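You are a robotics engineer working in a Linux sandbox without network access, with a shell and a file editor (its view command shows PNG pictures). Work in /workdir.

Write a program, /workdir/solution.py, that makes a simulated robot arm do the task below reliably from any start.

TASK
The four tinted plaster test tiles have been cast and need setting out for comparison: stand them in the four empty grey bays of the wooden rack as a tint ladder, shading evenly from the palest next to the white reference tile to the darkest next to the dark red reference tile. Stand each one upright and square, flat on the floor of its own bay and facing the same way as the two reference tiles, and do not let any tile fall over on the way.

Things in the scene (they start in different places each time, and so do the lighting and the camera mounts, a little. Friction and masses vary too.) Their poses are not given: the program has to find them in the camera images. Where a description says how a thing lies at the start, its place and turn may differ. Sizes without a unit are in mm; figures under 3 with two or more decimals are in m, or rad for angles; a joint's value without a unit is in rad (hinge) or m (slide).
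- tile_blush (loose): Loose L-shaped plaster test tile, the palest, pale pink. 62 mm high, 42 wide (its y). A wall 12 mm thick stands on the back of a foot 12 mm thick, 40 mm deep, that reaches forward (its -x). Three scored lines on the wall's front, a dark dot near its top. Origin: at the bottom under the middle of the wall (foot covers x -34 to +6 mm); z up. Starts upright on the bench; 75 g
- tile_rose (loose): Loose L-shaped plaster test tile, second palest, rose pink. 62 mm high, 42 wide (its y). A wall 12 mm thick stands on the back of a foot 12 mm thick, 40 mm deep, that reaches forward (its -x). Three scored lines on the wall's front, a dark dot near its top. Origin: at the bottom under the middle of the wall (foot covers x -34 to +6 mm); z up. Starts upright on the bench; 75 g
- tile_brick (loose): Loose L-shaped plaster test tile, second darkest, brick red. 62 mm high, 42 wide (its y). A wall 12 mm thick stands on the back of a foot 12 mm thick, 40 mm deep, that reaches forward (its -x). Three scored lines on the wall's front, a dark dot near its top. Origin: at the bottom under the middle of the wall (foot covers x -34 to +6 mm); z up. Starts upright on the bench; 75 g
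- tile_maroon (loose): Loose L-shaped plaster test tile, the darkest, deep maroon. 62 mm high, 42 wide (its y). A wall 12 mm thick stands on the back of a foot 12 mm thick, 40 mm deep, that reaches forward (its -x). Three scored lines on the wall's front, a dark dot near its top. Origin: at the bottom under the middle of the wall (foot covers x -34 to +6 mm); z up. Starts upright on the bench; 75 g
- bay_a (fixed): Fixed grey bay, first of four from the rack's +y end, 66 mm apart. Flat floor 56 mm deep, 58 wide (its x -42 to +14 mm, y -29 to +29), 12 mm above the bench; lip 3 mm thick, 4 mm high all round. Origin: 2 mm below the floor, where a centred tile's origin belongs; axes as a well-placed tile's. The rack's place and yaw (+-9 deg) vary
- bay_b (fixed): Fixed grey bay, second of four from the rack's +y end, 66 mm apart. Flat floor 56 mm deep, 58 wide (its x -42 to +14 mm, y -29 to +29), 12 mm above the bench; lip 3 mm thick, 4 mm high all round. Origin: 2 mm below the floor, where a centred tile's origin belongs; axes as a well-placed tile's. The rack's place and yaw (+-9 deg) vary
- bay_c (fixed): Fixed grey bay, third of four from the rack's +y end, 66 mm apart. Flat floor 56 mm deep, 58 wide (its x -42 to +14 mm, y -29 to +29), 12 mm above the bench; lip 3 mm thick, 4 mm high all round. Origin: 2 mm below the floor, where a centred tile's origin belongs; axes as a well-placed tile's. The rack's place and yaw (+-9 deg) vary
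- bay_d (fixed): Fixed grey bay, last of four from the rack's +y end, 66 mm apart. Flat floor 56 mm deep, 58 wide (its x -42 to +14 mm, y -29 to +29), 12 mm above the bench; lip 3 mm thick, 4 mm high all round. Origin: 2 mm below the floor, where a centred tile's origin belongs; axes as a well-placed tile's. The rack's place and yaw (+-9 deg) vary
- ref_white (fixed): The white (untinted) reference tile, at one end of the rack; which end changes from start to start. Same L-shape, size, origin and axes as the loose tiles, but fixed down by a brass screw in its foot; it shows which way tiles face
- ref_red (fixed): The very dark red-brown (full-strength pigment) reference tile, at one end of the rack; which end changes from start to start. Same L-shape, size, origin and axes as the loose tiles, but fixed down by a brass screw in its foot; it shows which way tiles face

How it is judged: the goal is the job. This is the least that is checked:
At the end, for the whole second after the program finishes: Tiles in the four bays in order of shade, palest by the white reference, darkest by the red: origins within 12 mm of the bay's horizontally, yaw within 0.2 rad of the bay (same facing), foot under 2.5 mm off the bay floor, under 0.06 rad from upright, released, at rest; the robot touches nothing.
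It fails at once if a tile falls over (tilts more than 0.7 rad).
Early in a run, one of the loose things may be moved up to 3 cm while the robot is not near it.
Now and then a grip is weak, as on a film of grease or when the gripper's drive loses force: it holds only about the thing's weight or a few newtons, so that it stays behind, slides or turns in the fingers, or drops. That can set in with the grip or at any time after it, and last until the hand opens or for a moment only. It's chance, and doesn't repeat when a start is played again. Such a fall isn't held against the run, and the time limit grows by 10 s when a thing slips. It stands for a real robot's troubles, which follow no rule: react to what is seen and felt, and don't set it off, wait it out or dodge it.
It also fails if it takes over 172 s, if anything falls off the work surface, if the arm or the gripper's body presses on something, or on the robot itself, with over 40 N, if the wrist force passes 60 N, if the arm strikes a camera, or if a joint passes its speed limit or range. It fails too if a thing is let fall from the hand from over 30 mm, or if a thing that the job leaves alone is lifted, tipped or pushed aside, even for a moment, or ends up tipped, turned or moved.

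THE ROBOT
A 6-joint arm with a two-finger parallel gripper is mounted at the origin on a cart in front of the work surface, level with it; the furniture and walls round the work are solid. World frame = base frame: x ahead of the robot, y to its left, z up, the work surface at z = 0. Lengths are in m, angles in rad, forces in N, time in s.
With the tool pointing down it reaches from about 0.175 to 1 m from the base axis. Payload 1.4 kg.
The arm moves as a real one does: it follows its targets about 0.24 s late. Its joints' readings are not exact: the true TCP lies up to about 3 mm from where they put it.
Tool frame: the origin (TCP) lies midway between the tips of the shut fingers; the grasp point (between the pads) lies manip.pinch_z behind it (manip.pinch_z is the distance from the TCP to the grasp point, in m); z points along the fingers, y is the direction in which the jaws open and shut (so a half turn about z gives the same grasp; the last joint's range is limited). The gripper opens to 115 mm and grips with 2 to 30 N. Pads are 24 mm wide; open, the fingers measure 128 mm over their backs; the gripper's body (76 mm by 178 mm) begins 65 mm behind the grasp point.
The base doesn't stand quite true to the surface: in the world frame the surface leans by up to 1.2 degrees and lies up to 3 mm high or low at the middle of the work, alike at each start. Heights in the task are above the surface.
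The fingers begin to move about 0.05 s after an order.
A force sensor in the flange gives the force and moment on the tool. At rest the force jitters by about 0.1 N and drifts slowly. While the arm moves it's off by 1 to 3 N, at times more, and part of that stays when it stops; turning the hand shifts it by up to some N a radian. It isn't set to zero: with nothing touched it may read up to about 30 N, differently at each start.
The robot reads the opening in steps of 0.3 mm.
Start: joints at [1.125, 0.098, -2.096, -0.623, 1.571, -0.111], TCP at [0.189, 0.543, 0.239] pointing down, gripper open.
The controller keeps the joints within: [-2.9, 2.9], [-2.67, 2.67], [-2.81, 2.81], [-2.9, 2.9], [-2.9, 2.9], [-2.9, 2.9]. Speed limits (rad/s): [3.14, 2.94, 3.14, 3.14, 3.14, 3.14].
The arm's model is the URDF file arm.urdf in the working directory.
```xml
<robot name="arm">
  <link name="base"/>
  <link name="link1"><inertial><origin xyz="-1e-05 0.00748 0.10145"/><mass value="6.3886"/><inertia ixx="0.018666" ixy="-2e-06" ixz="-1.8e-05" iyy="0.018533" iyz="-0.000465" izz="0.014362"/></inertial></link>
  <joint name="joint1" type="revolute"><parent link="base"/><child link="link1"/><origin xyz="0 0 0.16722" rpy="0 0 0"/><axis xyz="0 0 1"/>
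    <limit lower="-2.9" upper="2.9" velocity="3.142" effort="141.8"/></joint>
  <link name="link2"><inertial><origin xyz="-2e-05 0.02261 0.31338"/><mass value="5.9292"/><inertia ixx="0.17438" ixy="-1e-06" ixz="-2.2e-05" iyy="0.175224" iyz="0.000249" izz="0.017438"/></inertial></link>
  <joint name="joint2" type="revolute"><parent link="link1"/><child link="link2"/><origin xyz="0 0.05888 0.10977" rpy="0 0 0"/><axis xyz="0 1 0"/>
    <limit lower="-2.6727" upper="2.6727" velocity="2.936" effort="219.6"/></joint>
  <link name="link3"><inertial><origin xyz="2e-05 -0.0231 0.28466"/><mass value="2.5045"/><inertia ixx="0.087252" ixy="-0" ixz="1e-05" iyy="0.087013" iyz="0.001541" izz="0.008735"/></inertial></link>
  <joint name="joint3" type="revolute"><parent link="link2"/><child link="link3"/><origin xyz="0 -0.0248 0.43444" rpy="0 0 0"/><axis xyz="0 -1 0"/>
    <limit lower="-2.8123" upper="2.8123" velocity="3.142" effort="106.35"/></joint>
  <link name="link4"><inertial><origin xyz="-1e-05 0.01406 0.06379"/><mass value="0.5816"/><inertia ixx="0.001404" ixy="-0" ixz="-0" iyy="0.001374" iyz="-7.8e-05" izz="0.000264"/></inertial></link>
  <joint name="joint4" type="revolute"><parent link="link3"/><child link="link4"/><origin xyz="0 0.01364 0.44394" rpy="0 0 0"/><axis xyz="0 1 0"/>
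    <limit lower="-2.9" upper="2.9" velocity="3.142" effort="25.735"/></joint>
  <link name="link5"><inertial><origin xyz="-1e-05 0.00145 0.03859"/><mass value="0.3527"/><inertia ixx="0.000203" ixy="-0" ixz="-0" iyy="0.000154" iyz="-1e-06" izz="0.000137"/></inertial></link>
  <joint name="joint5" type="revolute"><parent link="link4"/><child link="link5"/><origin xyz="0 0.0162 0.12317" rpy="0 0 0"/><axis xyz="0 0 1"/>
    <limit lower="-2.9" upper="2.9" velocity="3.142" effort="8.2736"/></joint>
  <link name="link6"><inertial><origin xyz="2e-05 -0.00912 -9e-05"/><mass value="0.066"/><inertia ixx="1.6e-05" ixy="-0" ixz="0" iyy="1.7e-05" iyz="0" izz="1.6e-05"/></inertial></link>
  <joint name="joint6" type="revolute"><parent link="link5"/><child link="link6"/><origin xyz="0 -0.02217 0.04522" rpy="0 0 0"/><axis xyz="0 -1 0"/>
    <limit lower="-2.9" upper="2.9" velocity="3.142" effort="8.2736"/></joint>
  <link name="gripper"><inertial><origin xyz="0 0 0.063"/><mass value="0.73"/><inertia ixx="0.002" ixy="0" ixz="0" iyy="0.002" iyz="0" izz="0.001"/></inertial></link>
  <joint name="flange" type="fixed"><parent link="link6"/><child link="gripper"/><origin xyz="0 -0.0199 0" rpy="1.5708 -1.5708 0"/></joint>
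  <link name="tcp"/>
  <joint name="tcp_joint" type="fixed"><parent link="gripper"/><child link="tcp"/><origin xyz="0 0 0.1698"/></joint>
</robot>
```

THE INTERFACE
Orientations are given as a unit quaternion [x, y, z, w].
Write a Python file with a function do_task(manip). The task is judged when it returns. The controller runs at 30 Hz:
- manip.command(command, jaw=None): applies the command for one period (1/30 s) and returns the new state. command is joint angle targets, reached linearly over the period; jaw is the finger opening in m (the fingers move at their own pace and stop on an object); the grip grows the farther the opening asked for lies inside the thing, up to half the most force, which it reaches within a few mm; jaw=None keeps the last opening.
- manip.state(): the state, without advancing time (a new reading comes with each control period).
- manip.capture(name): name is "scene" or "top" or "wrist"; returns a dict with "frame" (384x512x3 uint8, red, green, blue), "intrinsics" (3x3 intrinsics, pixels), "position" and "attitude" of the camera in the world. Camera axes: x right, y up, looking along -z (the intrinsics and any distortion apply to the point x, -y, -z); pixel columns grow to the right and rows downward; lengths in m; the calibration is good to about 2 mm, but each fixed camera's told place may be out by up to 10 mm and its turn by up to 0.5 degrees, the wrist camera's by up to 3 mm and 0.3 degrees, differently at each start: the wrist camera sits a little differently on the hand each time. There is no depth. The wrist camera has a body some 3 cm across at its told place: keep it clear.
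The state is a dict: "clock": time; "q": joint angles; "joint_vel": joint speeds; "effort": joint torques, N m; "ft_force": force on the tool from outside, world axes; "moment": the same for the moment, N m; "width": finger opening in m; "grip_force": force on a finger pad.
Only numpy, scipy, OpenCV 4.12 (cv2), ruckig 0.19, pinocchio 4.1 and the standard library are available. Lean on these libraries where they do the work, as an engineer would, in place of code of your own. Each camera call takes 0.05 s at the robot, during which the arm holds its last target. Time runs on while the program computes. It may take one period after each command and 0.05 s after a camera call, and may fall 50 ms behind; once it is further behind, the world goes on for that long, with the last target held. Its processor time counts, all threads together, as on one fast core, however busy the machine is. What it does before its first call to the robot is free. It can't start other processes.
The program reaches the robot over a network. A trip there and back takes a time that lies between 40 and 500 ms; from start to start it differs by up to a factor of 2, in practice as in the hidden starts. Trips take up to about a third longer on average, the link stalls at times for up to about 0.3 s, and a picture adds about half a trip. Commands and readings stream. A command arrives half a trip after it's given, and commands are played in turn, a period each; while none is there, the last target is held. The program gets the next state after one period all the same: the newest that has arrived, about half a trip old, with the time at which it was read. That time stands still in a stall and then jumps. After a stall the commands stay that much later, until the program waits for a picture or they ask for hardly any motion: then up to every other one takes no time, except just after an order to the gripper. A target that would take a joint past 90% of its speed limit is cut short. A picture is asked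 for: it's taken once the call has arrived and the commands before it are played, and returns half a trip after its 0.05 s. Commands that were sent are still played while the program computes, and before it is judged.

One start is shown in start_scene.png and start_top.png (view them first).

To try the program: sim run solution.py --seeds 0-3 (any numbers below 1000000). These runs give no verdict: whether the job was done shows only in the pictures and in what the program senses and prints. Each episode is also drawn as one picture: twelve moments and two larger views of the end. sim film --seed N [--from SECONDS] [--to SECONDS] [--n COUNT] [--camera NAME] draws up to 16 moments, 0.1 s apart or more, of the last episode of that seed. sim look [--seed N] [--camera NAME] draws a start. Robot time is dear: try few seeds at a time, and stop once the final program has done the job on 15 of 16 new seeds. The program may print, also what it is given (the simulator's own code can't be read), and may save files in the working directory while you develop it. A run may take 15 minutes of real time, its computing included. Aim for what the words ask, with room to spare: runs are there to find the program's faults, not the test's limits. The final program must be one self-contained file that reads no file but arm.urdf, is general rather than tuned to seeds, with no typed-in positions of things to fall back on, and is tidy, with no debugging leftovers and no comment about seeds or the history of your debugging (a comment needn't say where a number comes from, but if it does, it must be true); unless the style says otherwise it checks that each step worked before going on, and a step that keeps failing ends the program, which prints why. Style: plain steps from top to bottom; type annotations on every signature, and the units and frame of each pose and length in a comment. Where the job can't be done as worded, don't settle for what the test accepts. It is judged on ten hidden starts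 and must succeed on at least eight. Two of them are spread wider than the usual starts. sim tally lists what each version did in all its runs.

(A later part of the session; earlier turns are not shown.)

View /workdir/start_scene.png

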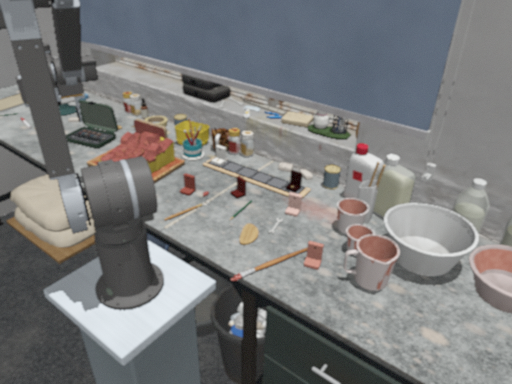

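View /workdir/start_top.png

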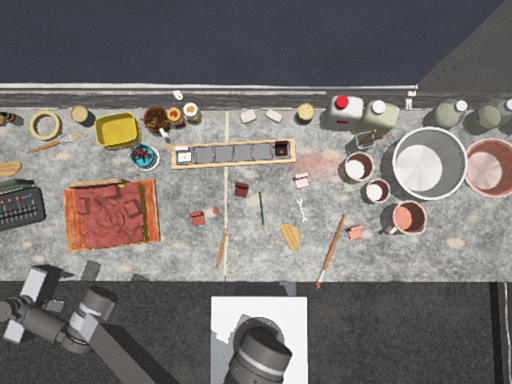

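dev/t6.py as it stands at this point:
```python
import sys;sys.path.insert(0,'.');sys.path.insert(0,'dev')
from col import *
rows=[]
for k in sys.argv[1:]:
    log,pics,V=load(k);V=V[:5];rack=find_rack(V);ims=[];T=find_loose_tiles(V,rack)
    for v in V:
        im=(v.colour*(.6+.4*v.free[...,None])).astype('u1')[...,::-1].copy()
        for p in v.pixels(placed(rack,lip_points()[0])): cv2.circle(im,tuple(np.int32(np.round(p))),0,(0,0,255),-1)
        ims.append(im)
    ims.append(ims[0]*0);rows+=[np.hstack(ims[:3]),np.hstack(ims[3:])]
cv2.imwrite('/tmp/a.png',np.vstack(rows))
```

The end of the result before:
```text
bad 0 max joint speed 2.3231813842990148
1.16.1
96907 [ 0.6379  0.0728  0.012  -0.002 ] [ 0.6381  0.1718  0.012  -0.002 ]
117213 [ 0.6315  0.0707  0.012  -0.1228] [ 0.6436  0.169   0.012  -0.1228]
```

```bash
cd /workdir; sim run solution.py --seeds 1001-1008
```

```text
seed 1001: ran (100.92 s, 5.09 s of it while the program computed)
  peaks (forces smoothed over 0.04 s; joint_speed as a share of its limit): {'wrist_N': 12.33, 'joint_speed': 0.57}
  printed:
    blush stands 1.8 mm and 0.03 rad from the middle of its bay
    rose stands 2.1 mm and 0.01 rad from the middle of its bay
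    brick stands 1.6 mm and 0.03 rad from the middle of its bay
    maroon stands 1.9 mm and 0.02 rad from the middle of its bay
seed 1002: ran (124.41 s, 5.17 s of it while the program computed)
  peaks (forces smoothed over 0.04 s; joint_speed as a share of its limit): {'wrist_N': 11.94, 'joint_speed': 0.51}
  printed:
    the maroon tile is slipping: letting it stand, to grip it anew
    blush stands 2.3 mm and 0.00 rad from the middle of its bay
    rose stands 2.1 mm and 0.00 rad from the middle of its bay
    brick stands 1.8 mm and 0.00 rad from the middle of its bay
    maroon stands 2.3 mm and 0.02 rad from the middle of its bay
seed 1003: ran (98.55 s, 5.82 s of it while the program computed)
  peaks (forces smoothed over 0.04 s; joint_speed as a share of its limit): {'wrist_N': 11.66, 'joint_speed': 0.43}
  printed:
    blush stands 2.2 mm and 0.00 rad from the middle of its bay
    rose stands 2.1 mm and 0.00 rad from the middle of its bay
    brick stands 1.6 mm and 0.01 rad from the middle of its bay
    maroon stands 1.3 mm and 0.01 rad from the middle of its bay
seed 1004: ran (129.18 s, 6.46 s of it while the program computed)
  peaks (forces smoothed over 0.04 s; joint_speed as a share of its limit): {'wrist_N': 10.69, 'joint_speed': 0.54}
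  printed:
    the brick tile is slipping: letting it stand, to grip it anew
    blush stands 2.4 mm and 0.00 rad from the middle of its bay
    rose stands 1.8 mm and 0.00 rad from the middle of its bay
    brick stands 1.9 mm and 0.01 rad from the middle of its bay
    maroon stands 1.8 mm and 0.01 rad from the middle of its bay
seed 1005: ran (100.41 s, 5.51 s of it while the program computed)
  peaks (forces smoothed over 0.04 s; joint_speed as a share of its limit): {'wrist_N': 9.18, 'joint_speed': 0.55}
  printed:
    blush stands 1.9 mm and 0.03 rad from the middle of its bay
    rose stands 1.1 mm and 0.01 rad from the middle of its bay
    brick stands 2.4 mm and 0.04 rad from the middle of its bay
    maroon stands 1.9 mm and 0.03 rad from the middle of its bay
seed 1006: ran (98.82 s, 6.11 s of it while the program computed)
  peaks (forces smoothed over 0.04 s; joint_speed as a share of its limit): {'wrist_N': 10.26, 'joint_speed': 0.51}
  printed:
    blush stands 1.9 mm and 0.01 rad from the middle of its bay
    rose stands 2.1 mm and 0.01 rad from the middle of its bay
    brick stands 1.1 mm and 0.02 rad from the middle of its bay
    maroon stands 1.3 mm and 0.01 rad from the middle of its bay
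seed 1007: ran (95.67 s, 4.88 s of it while the program computed)
  peaks (forces smoothed over 0.04 s; joint_speed as a share of its limit): {'wrist_N': 10.63, 'joint_speed': 0.54}
  printed:
    blush stands 1.9 mm and 0.01 rad from the middle of its bay
    rose stands 1.5 mm and 0.02 rad from the middle of its bay
    brick stands 1.7 mm and 0.00 rad from the middle of its bay
    maroon stands 1.8 mm and 0.01 rad from the middle of its bay
seed 1008: ran (124.16 s, 4.76 s of it while the program computed)
  peaks (forces smoothed over 0.04 s; joint_speed as a share of its limit): {'wrist_N': 10.78, 'joint_speed': 0.5}
  printed:
    the rose tile is slipping: letting it stand, to grip it anew
    the rose tile is slipping: letting it stand, to grip it anew
    blush stands 3.3 mm and 0.01 rad from the middle of its bay
    rose stands 3.0 mm and 0.01 rad from the middle of its bay
    brick stands 1.0 mm and 0.01 rad from the middle of its bay
    maroon stands 2.1 mm and 0.01 rad from the middle of its bay
seed 1001 drawn, picture: /workdir/pics/film_45_1001.png
seed 1002 drawn, picture: /workdir/pics/film_45_1002.png
seed 1003 drawn, picture: /workdir/pics/film_45_1003.png
seed 1004 drawn, picture: /workdir/pics/film_45_1004.png
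seed 1005 drawn, picture: /workdir/pics/film_45_1005.png
seed 1006 drawn, picture: /workdir/pics/film_45_1006.png
seed 1007 drawn, picture: /workdir/pics/film_45_1007.png
seed 1008 drawn, picture: /workdir/pics/film_45_1008.png
8 run
```

```bash
cd /workdir; sim run solution.py --seeds 1009-1016 | tee dev/final2.log | grep -v drawn; python3 - <<'E'
import cv2,glob,numpy as np
ims=[]
for s in range(1001,1017):
    a=cv2.imread(sorted(glob.glob(f'pics/film_*_{s}.png'))[-1]);c=a[675:]
    im=np.hstack([cv2.resize(c[:,:600],(320,240),interpolation=cv2.INTER_AREA),cv2.resize(c[110:290,790:1030],(320,240),interpolation=cv2.INTER_CUBIC)]);cv2.putText(im,str(s),(5,232),0,.7,(0,255,255),2);ims.append(im)
ims+=[ims[0]*0]*2
cv2.imwrite('/tmp/a.png',np.vstack([np.hstack(ims[i:i+3]) for i in range(0,18,3)]))
E
```

View /tmp/a.png

```text
seed 1009: ran (115.74 s, 5.28 s of it while the program computed)
  peaks (forces smoothed over 0.04 s; joint_speed as a share of its limit): {'wrist_N': 12.9, 'joint_speed': 0.58}
  printed:
    no clear way for the maroon tile
    blush stands 2.4 mm and 0.00 rad from the middle of its bay
    rose stands 2.5 mm and 0.00 rad from the middle of its bay
    brick stands 2.2 mm and 0.00 rad from the middle of its bay
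    maroon stands 2.1 mm and 0.01 rad from the middle of its bay
seed 1010: ran (106.67 s, 3.73 s of it while the program computed)
  peaks (forces smoothed over 0.04 s; joint_speed as a share of its limit): {'wrist_N': 12.85, 'joint_speed': 0.43}
  printed:
    blush stands 1.8 mm and 0.00 rad from the middle of its bay
    rose stands 1.5 mm and 0.02 rad from the middle of its bay
    brick stands 1.4 mm and 0.01 rad from the middle of its bay
    maroon stands 1.7 mm and 0.01 rad from the middle of its bay
seed 1011: ran (102.09 s, 5.07 s of it while the program computed)
  peaks (forces smoothed over 0.04 s; joint_speed as a share of its limit): {'wrist_N': 13.99, 'joint_speed': 0.46}
  printed:
    blush stands 1.6 mm and 0.01 rad from the middle of its bay
    rose stands 2.5 mm and 0.02 rad from the middle of its bay
    brick stands 2.0 mm and 0.02 rad from the middle of its bay
    maroon stands 2.2 mm and 0.00 rad from the middle of its bay
seed 1012: ran (107.24 s, 5.52 s of it while the program computed)
  peaks (forces smoothed over 0.04 s; joint_speed as a share of its limit): {'wrist_N': 12.79, 'joint_speed': 0.56}
  printed:
    no clear way for the blush tile
    blush stands 1.6 mm and 0.01 rad from the middle of its bay
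    rose stands 2.7 mm and 0.01 rad from the middle of its bay
    brick stands 1.5 mm and 0.01 rad from the middle of its bay
    maroon stands 1.8 mm and 0.01 rad from the middle of its bay
seed 1013: ran (95.27 s, 4.6 s of it while the program computed)
  peaks (forces smoothed over 0.04 s; joint_speed as a share of its limit): {'wrist_N': 8.85, 'joint_speed': 0.42}
  printed:
    blush stands 2.2 mm and 0.01 rad from the middle of its bay
    rose stands 2.1 mm and 0.01 rad from the middle of its bay
    brick stands 1.9 mm and 0.00 rad from the middle of its bay
    maroon stands 1.4 mm and 0.01 rad from the middle of its bay
seed 1014: ran (164.57 s, 6.52 s of it while the program computed)
  peaks (forces smoothed over 0.04 s; joint_speed as a share of its limit): {'wrist_N': 10.62, 'joint_speed': 0.56}
  printed:
    the brick tile is slipping: letting it stand, to grip it anew
    the brick tile is slipping: letting it stand, to grip it anew
    blush stands 1.3 mm and 0.03 rad from the middle of its bay
    rose stands 1.3 mm and 0.03 rad from the middle of its bay
    brick stands 1.2 mm and 0.04 rad from the middle of its bay
    maroon stands 1.5 mm and 0.00 rad from the middle of its bay
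seed 1015: ran (107.56 s, 4.62 s of it while the program computed)
  peaks (forces smoothed over 0.04 s; joint_speed as a share of its limit): {'wrist_N': 12.83, 'joint_speed': 0.47}
  printed:
    blush stands 0.6 mm and 0.01 rad from the middle of its bay
    rose stands 1.7 mm and 0.01 rad from the middle of its bay
    brick stands 2.3 mm and 0.00 rad from the middle of its bay
    maroon stands 1.8 mm and 0.01 rad from the middle of its bay
seed 1016: ran (97.93 s, 5.36 s of it while the program computed)
  peaks (forces smoothed over 0.04 s; joint_speed as a share of its limit): {'wrist_N': 9.08, 'joint_speed': 0.39}
  printed:
    blush stands 1.7 mm and 0.02 rad from the middle of its bay
    rose stands 1.6 mm and 0.02 rad from the middle of its bay
    brick stands 1.4 mm and 0.02 rad from the middle of its bay
    maroon stands 1.5 mm and 0.01 rad from the middle of its bay
8 run
```

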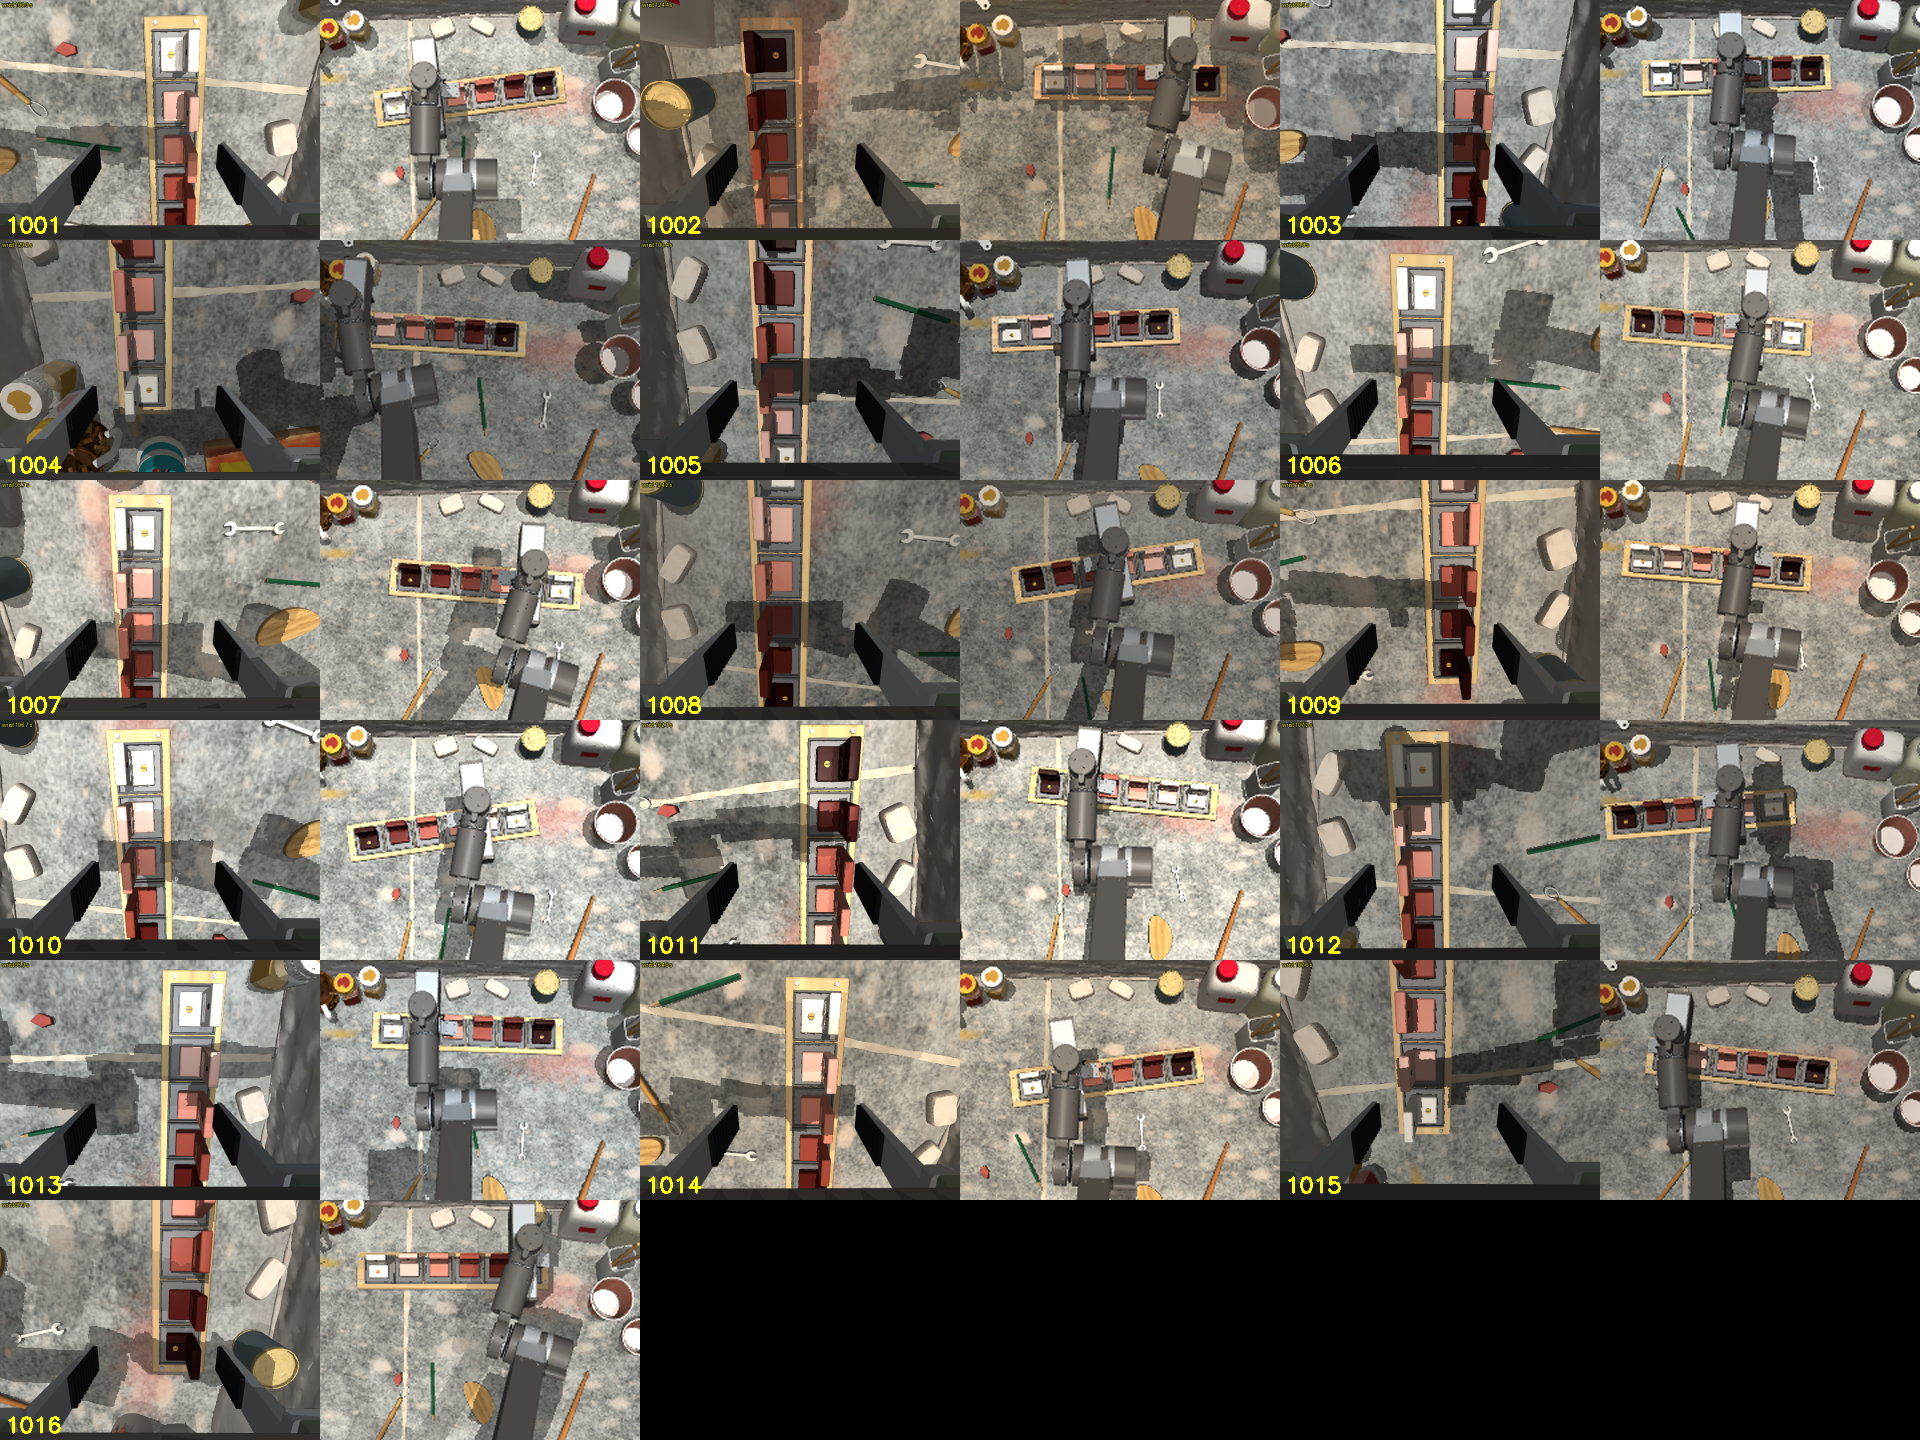

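```bash
cd /workdir; sim film --seed 1014 --from 10 --to 115 --n 16 --camera wrist; sim tally | tail -n 25
```

```bash
cd /workdir; cp $(ls -t pics/part_*_1014.png | head -n 1) /tmp/a.png
```

View /tmp/a.png

```text
picture: /workdir/pics/part_4_1014.png
versions 1-6: 11 runs
version 7, dev/rec.py: 6 runs, on seeds 13-18; peak wrist force 19 N, highest fall 0 mm, largest shift of a thing to be left alone 0 mm
version 8, dev/rec.py: 8 runs, on seeds 13,19-25; peak wrist force 13 N, highest fall 0 mm, largest shift of a thing to be left alone 0 mm
version 9, dev/inj.py: 2 runs, on seeds 20,23; peak wrist force 11 N, highest fall 26 mm, largest shift of a thing to be left alone 0 mm
version 10, dev/p3.py: 1 runs, on seeds 15; peak wrist force 1 N, highest fall 0 mm, largest shift of a thing to be left alone 0 mm
version 11, dev/p3.py: 1 runs, on seeds 15; peak wrist force 40 N, highest fall 13 mm, largest shift of a thing to be left alone 0 mm
version 12, dev/inj.py: 2 runs, on seeds 20,23; peak wrist force 19 N, highest fall 8 mm, largest shift of a thing to be left alone 0 mm
version 13, dev/inj.py: 2 runs, on seeds 20,23; peak wrist force 61 N, highest fall 5 mm, largest shift of a thing to be left alone 0 mm
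version 14, dev/inj.py: 1 runs, on seeds 23; peak wrist force 0 N, highest fall 0 mm, largest shift of a thing to be left alone 0 mm
version 15, dev/inj.py: 1 runs, on seeds 25; peak wrist force 0 N, highest fall 0 mm, largest shift of a thing to be left alone 0 mm
version 16, dev/inj.py: 1 runs, on seeds 25; peak wrist force 14 N, highest fall 8 mm, largest shift of a thing to be left alone 0 mm
version 17, dev/inj.py: 1 runs, on seeds 23; peak wrist force 19 N, highest fall 0 mm, largest shift of a thing to be left alone 0 mm
version 18, solution.py as it stands: 16 runs, on seeds 1001-1016; peak wrist force 14 N, highest fall 0 mm, largest shift of a thing to be left alone 6 mm
```

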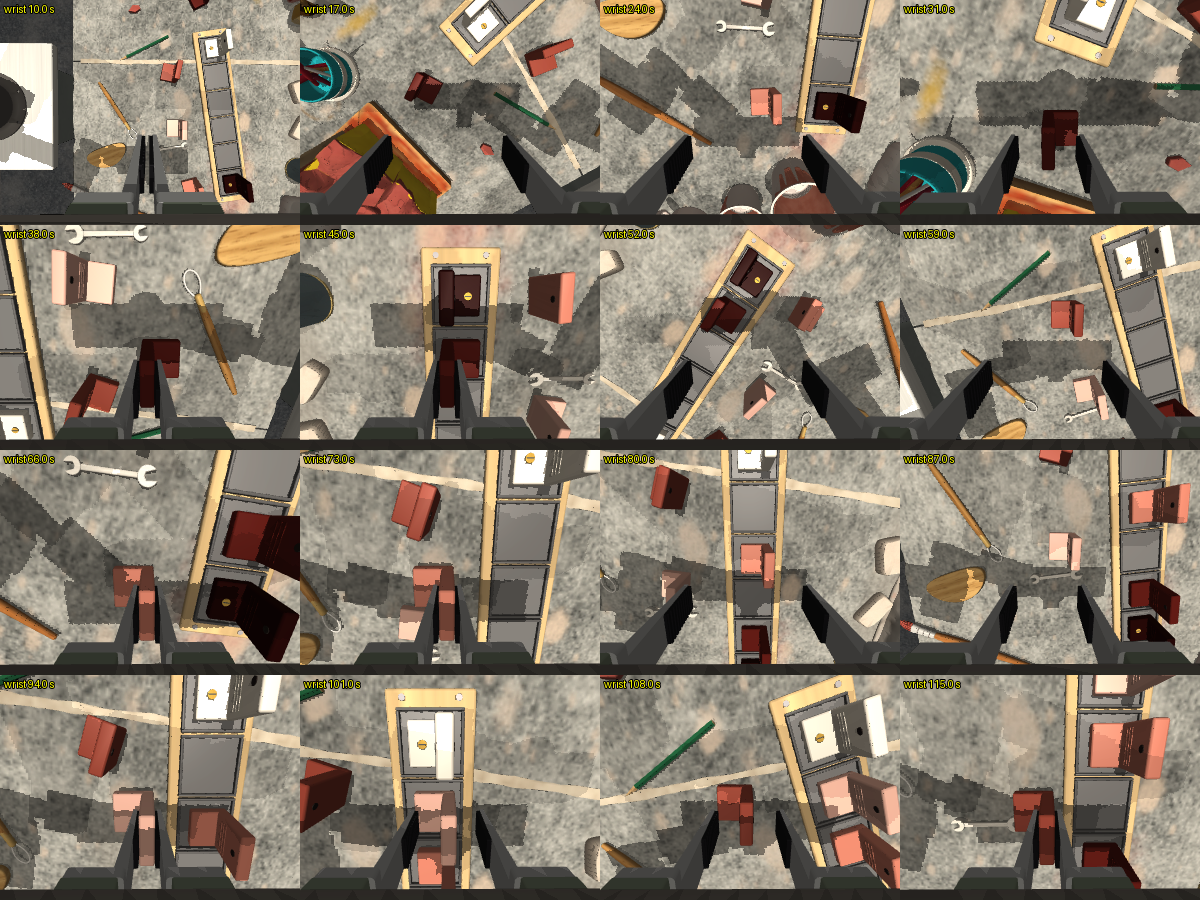

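```bash
cd /workdir; mkdir -p se; for s in $(seq 1001 1016); do f=$(sim film --seed $s --from 0 --to 400 --n 4 --camera top | sed 's/picture: //'); mv $f se/$s.png; done; python3 - <<'E'
import cv2,numpy as np
ims=[]
for s in range(1001,1017):
    a=cv2.imread(f'se/{s}.png');h,w=a.shape[0]//2,a.shape[1]//2
    A,B=a[:h,:w],a[h:,w:]
    d=cv2.addWeighted(A,.5,255-B,.5,0)[110:340,150:470];d=cv2.resize(d,None,fx=1.5,fy=1.5,interpolation=cv2.INTER_CUBIC);cv2.putText(d,str(s),(5,20),0,.7,(0,255,255),2);ims.append(d)
cv2.imwrite('/tmp/a.png',np.vstack([np.hstack(ims[i:i+4]) for i in range(0,16,4)]));print(a.shape)
E
```

View /tmp/a.png

```text
(900, 1200, 3)
```

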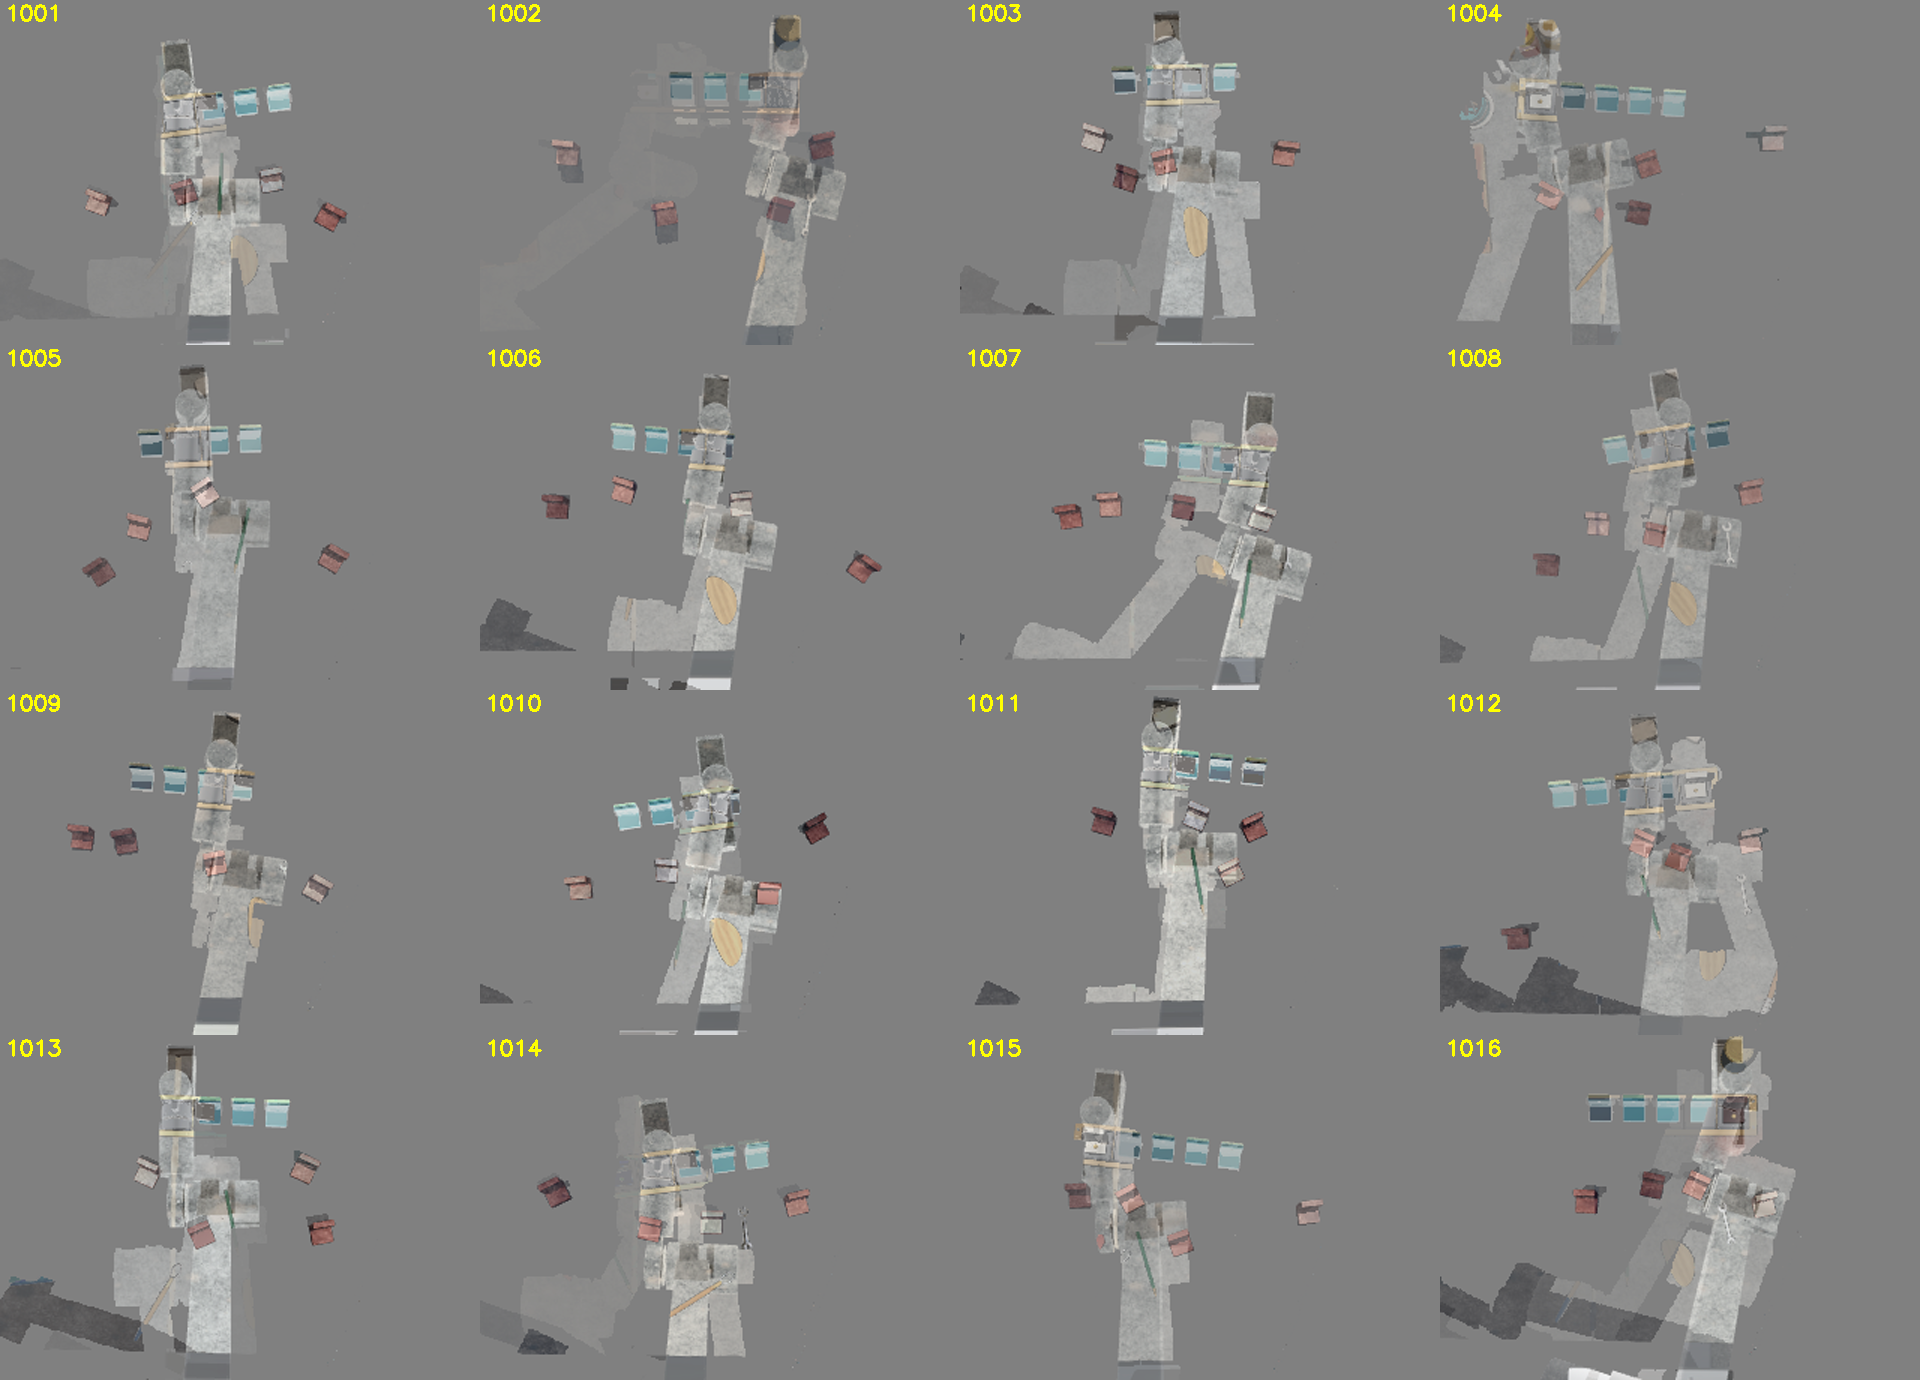

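```bash
cd /workdir; f=$(sim film --seed 1014 --from 114 --to 151.5 --n 16 --camera wrist | sed 's/picture: //'); cp $f /tmp/a.png
```

View /tmp/a.png

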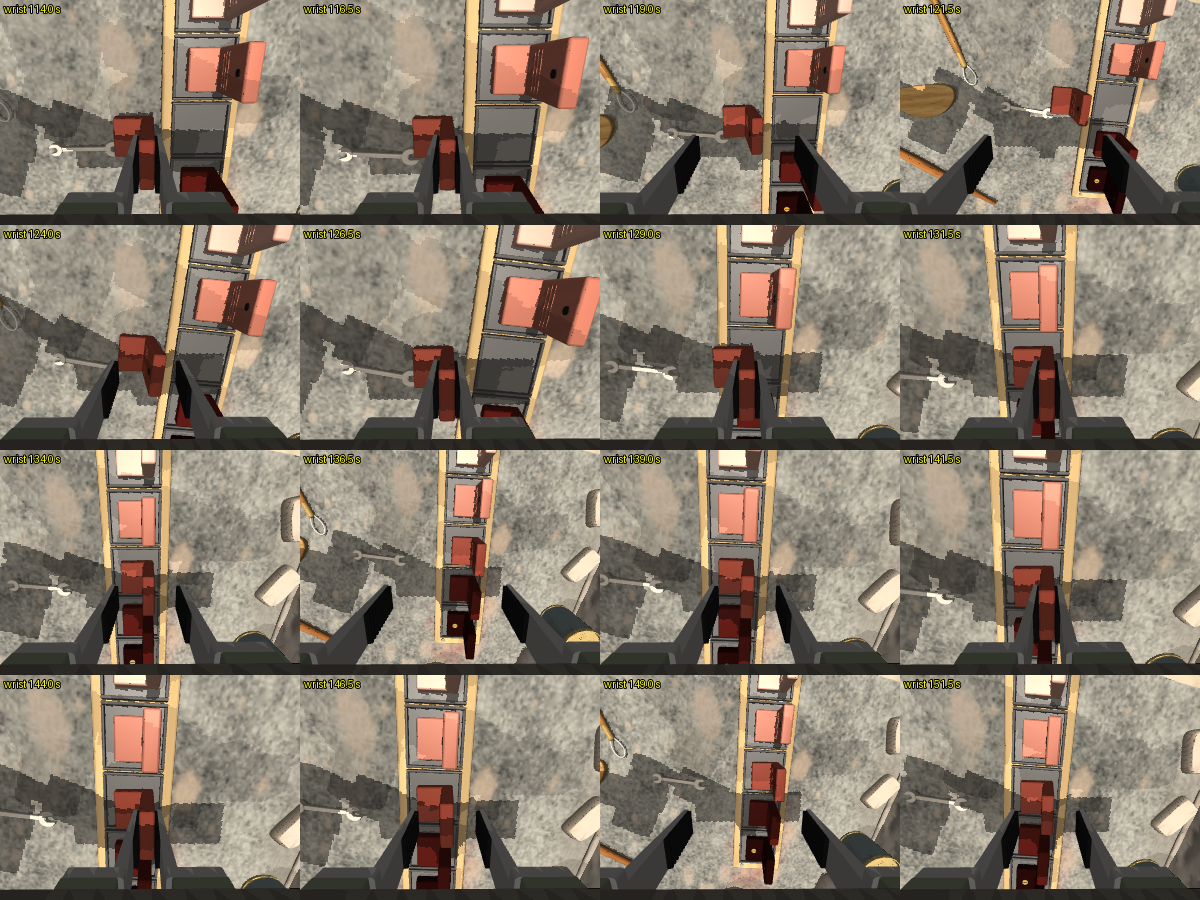

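```bash
cd /workdir; grep -n -i "seed\|DEV\b\|pickle\|open(" solution.py; python3 - <<'E'
import ast
t=ast.parse(open('solution.py').read())
print('unannotated:',[f.name for f in ast.walk(t) if isinstance(f,ast.FunctionDef) and (f.returns is None or any(a.annotation is None and a.arg!='self' for a in f.args.args))])
E
sim tally | tail -n 1
```

```text
unannotated: []
version 18, solution.py as it stands: 16 runs, on seeds 1001-1016; peak wrist force 14 N, highest fall 0 mm, largest shift of a thing to be left alone 6 mm
```

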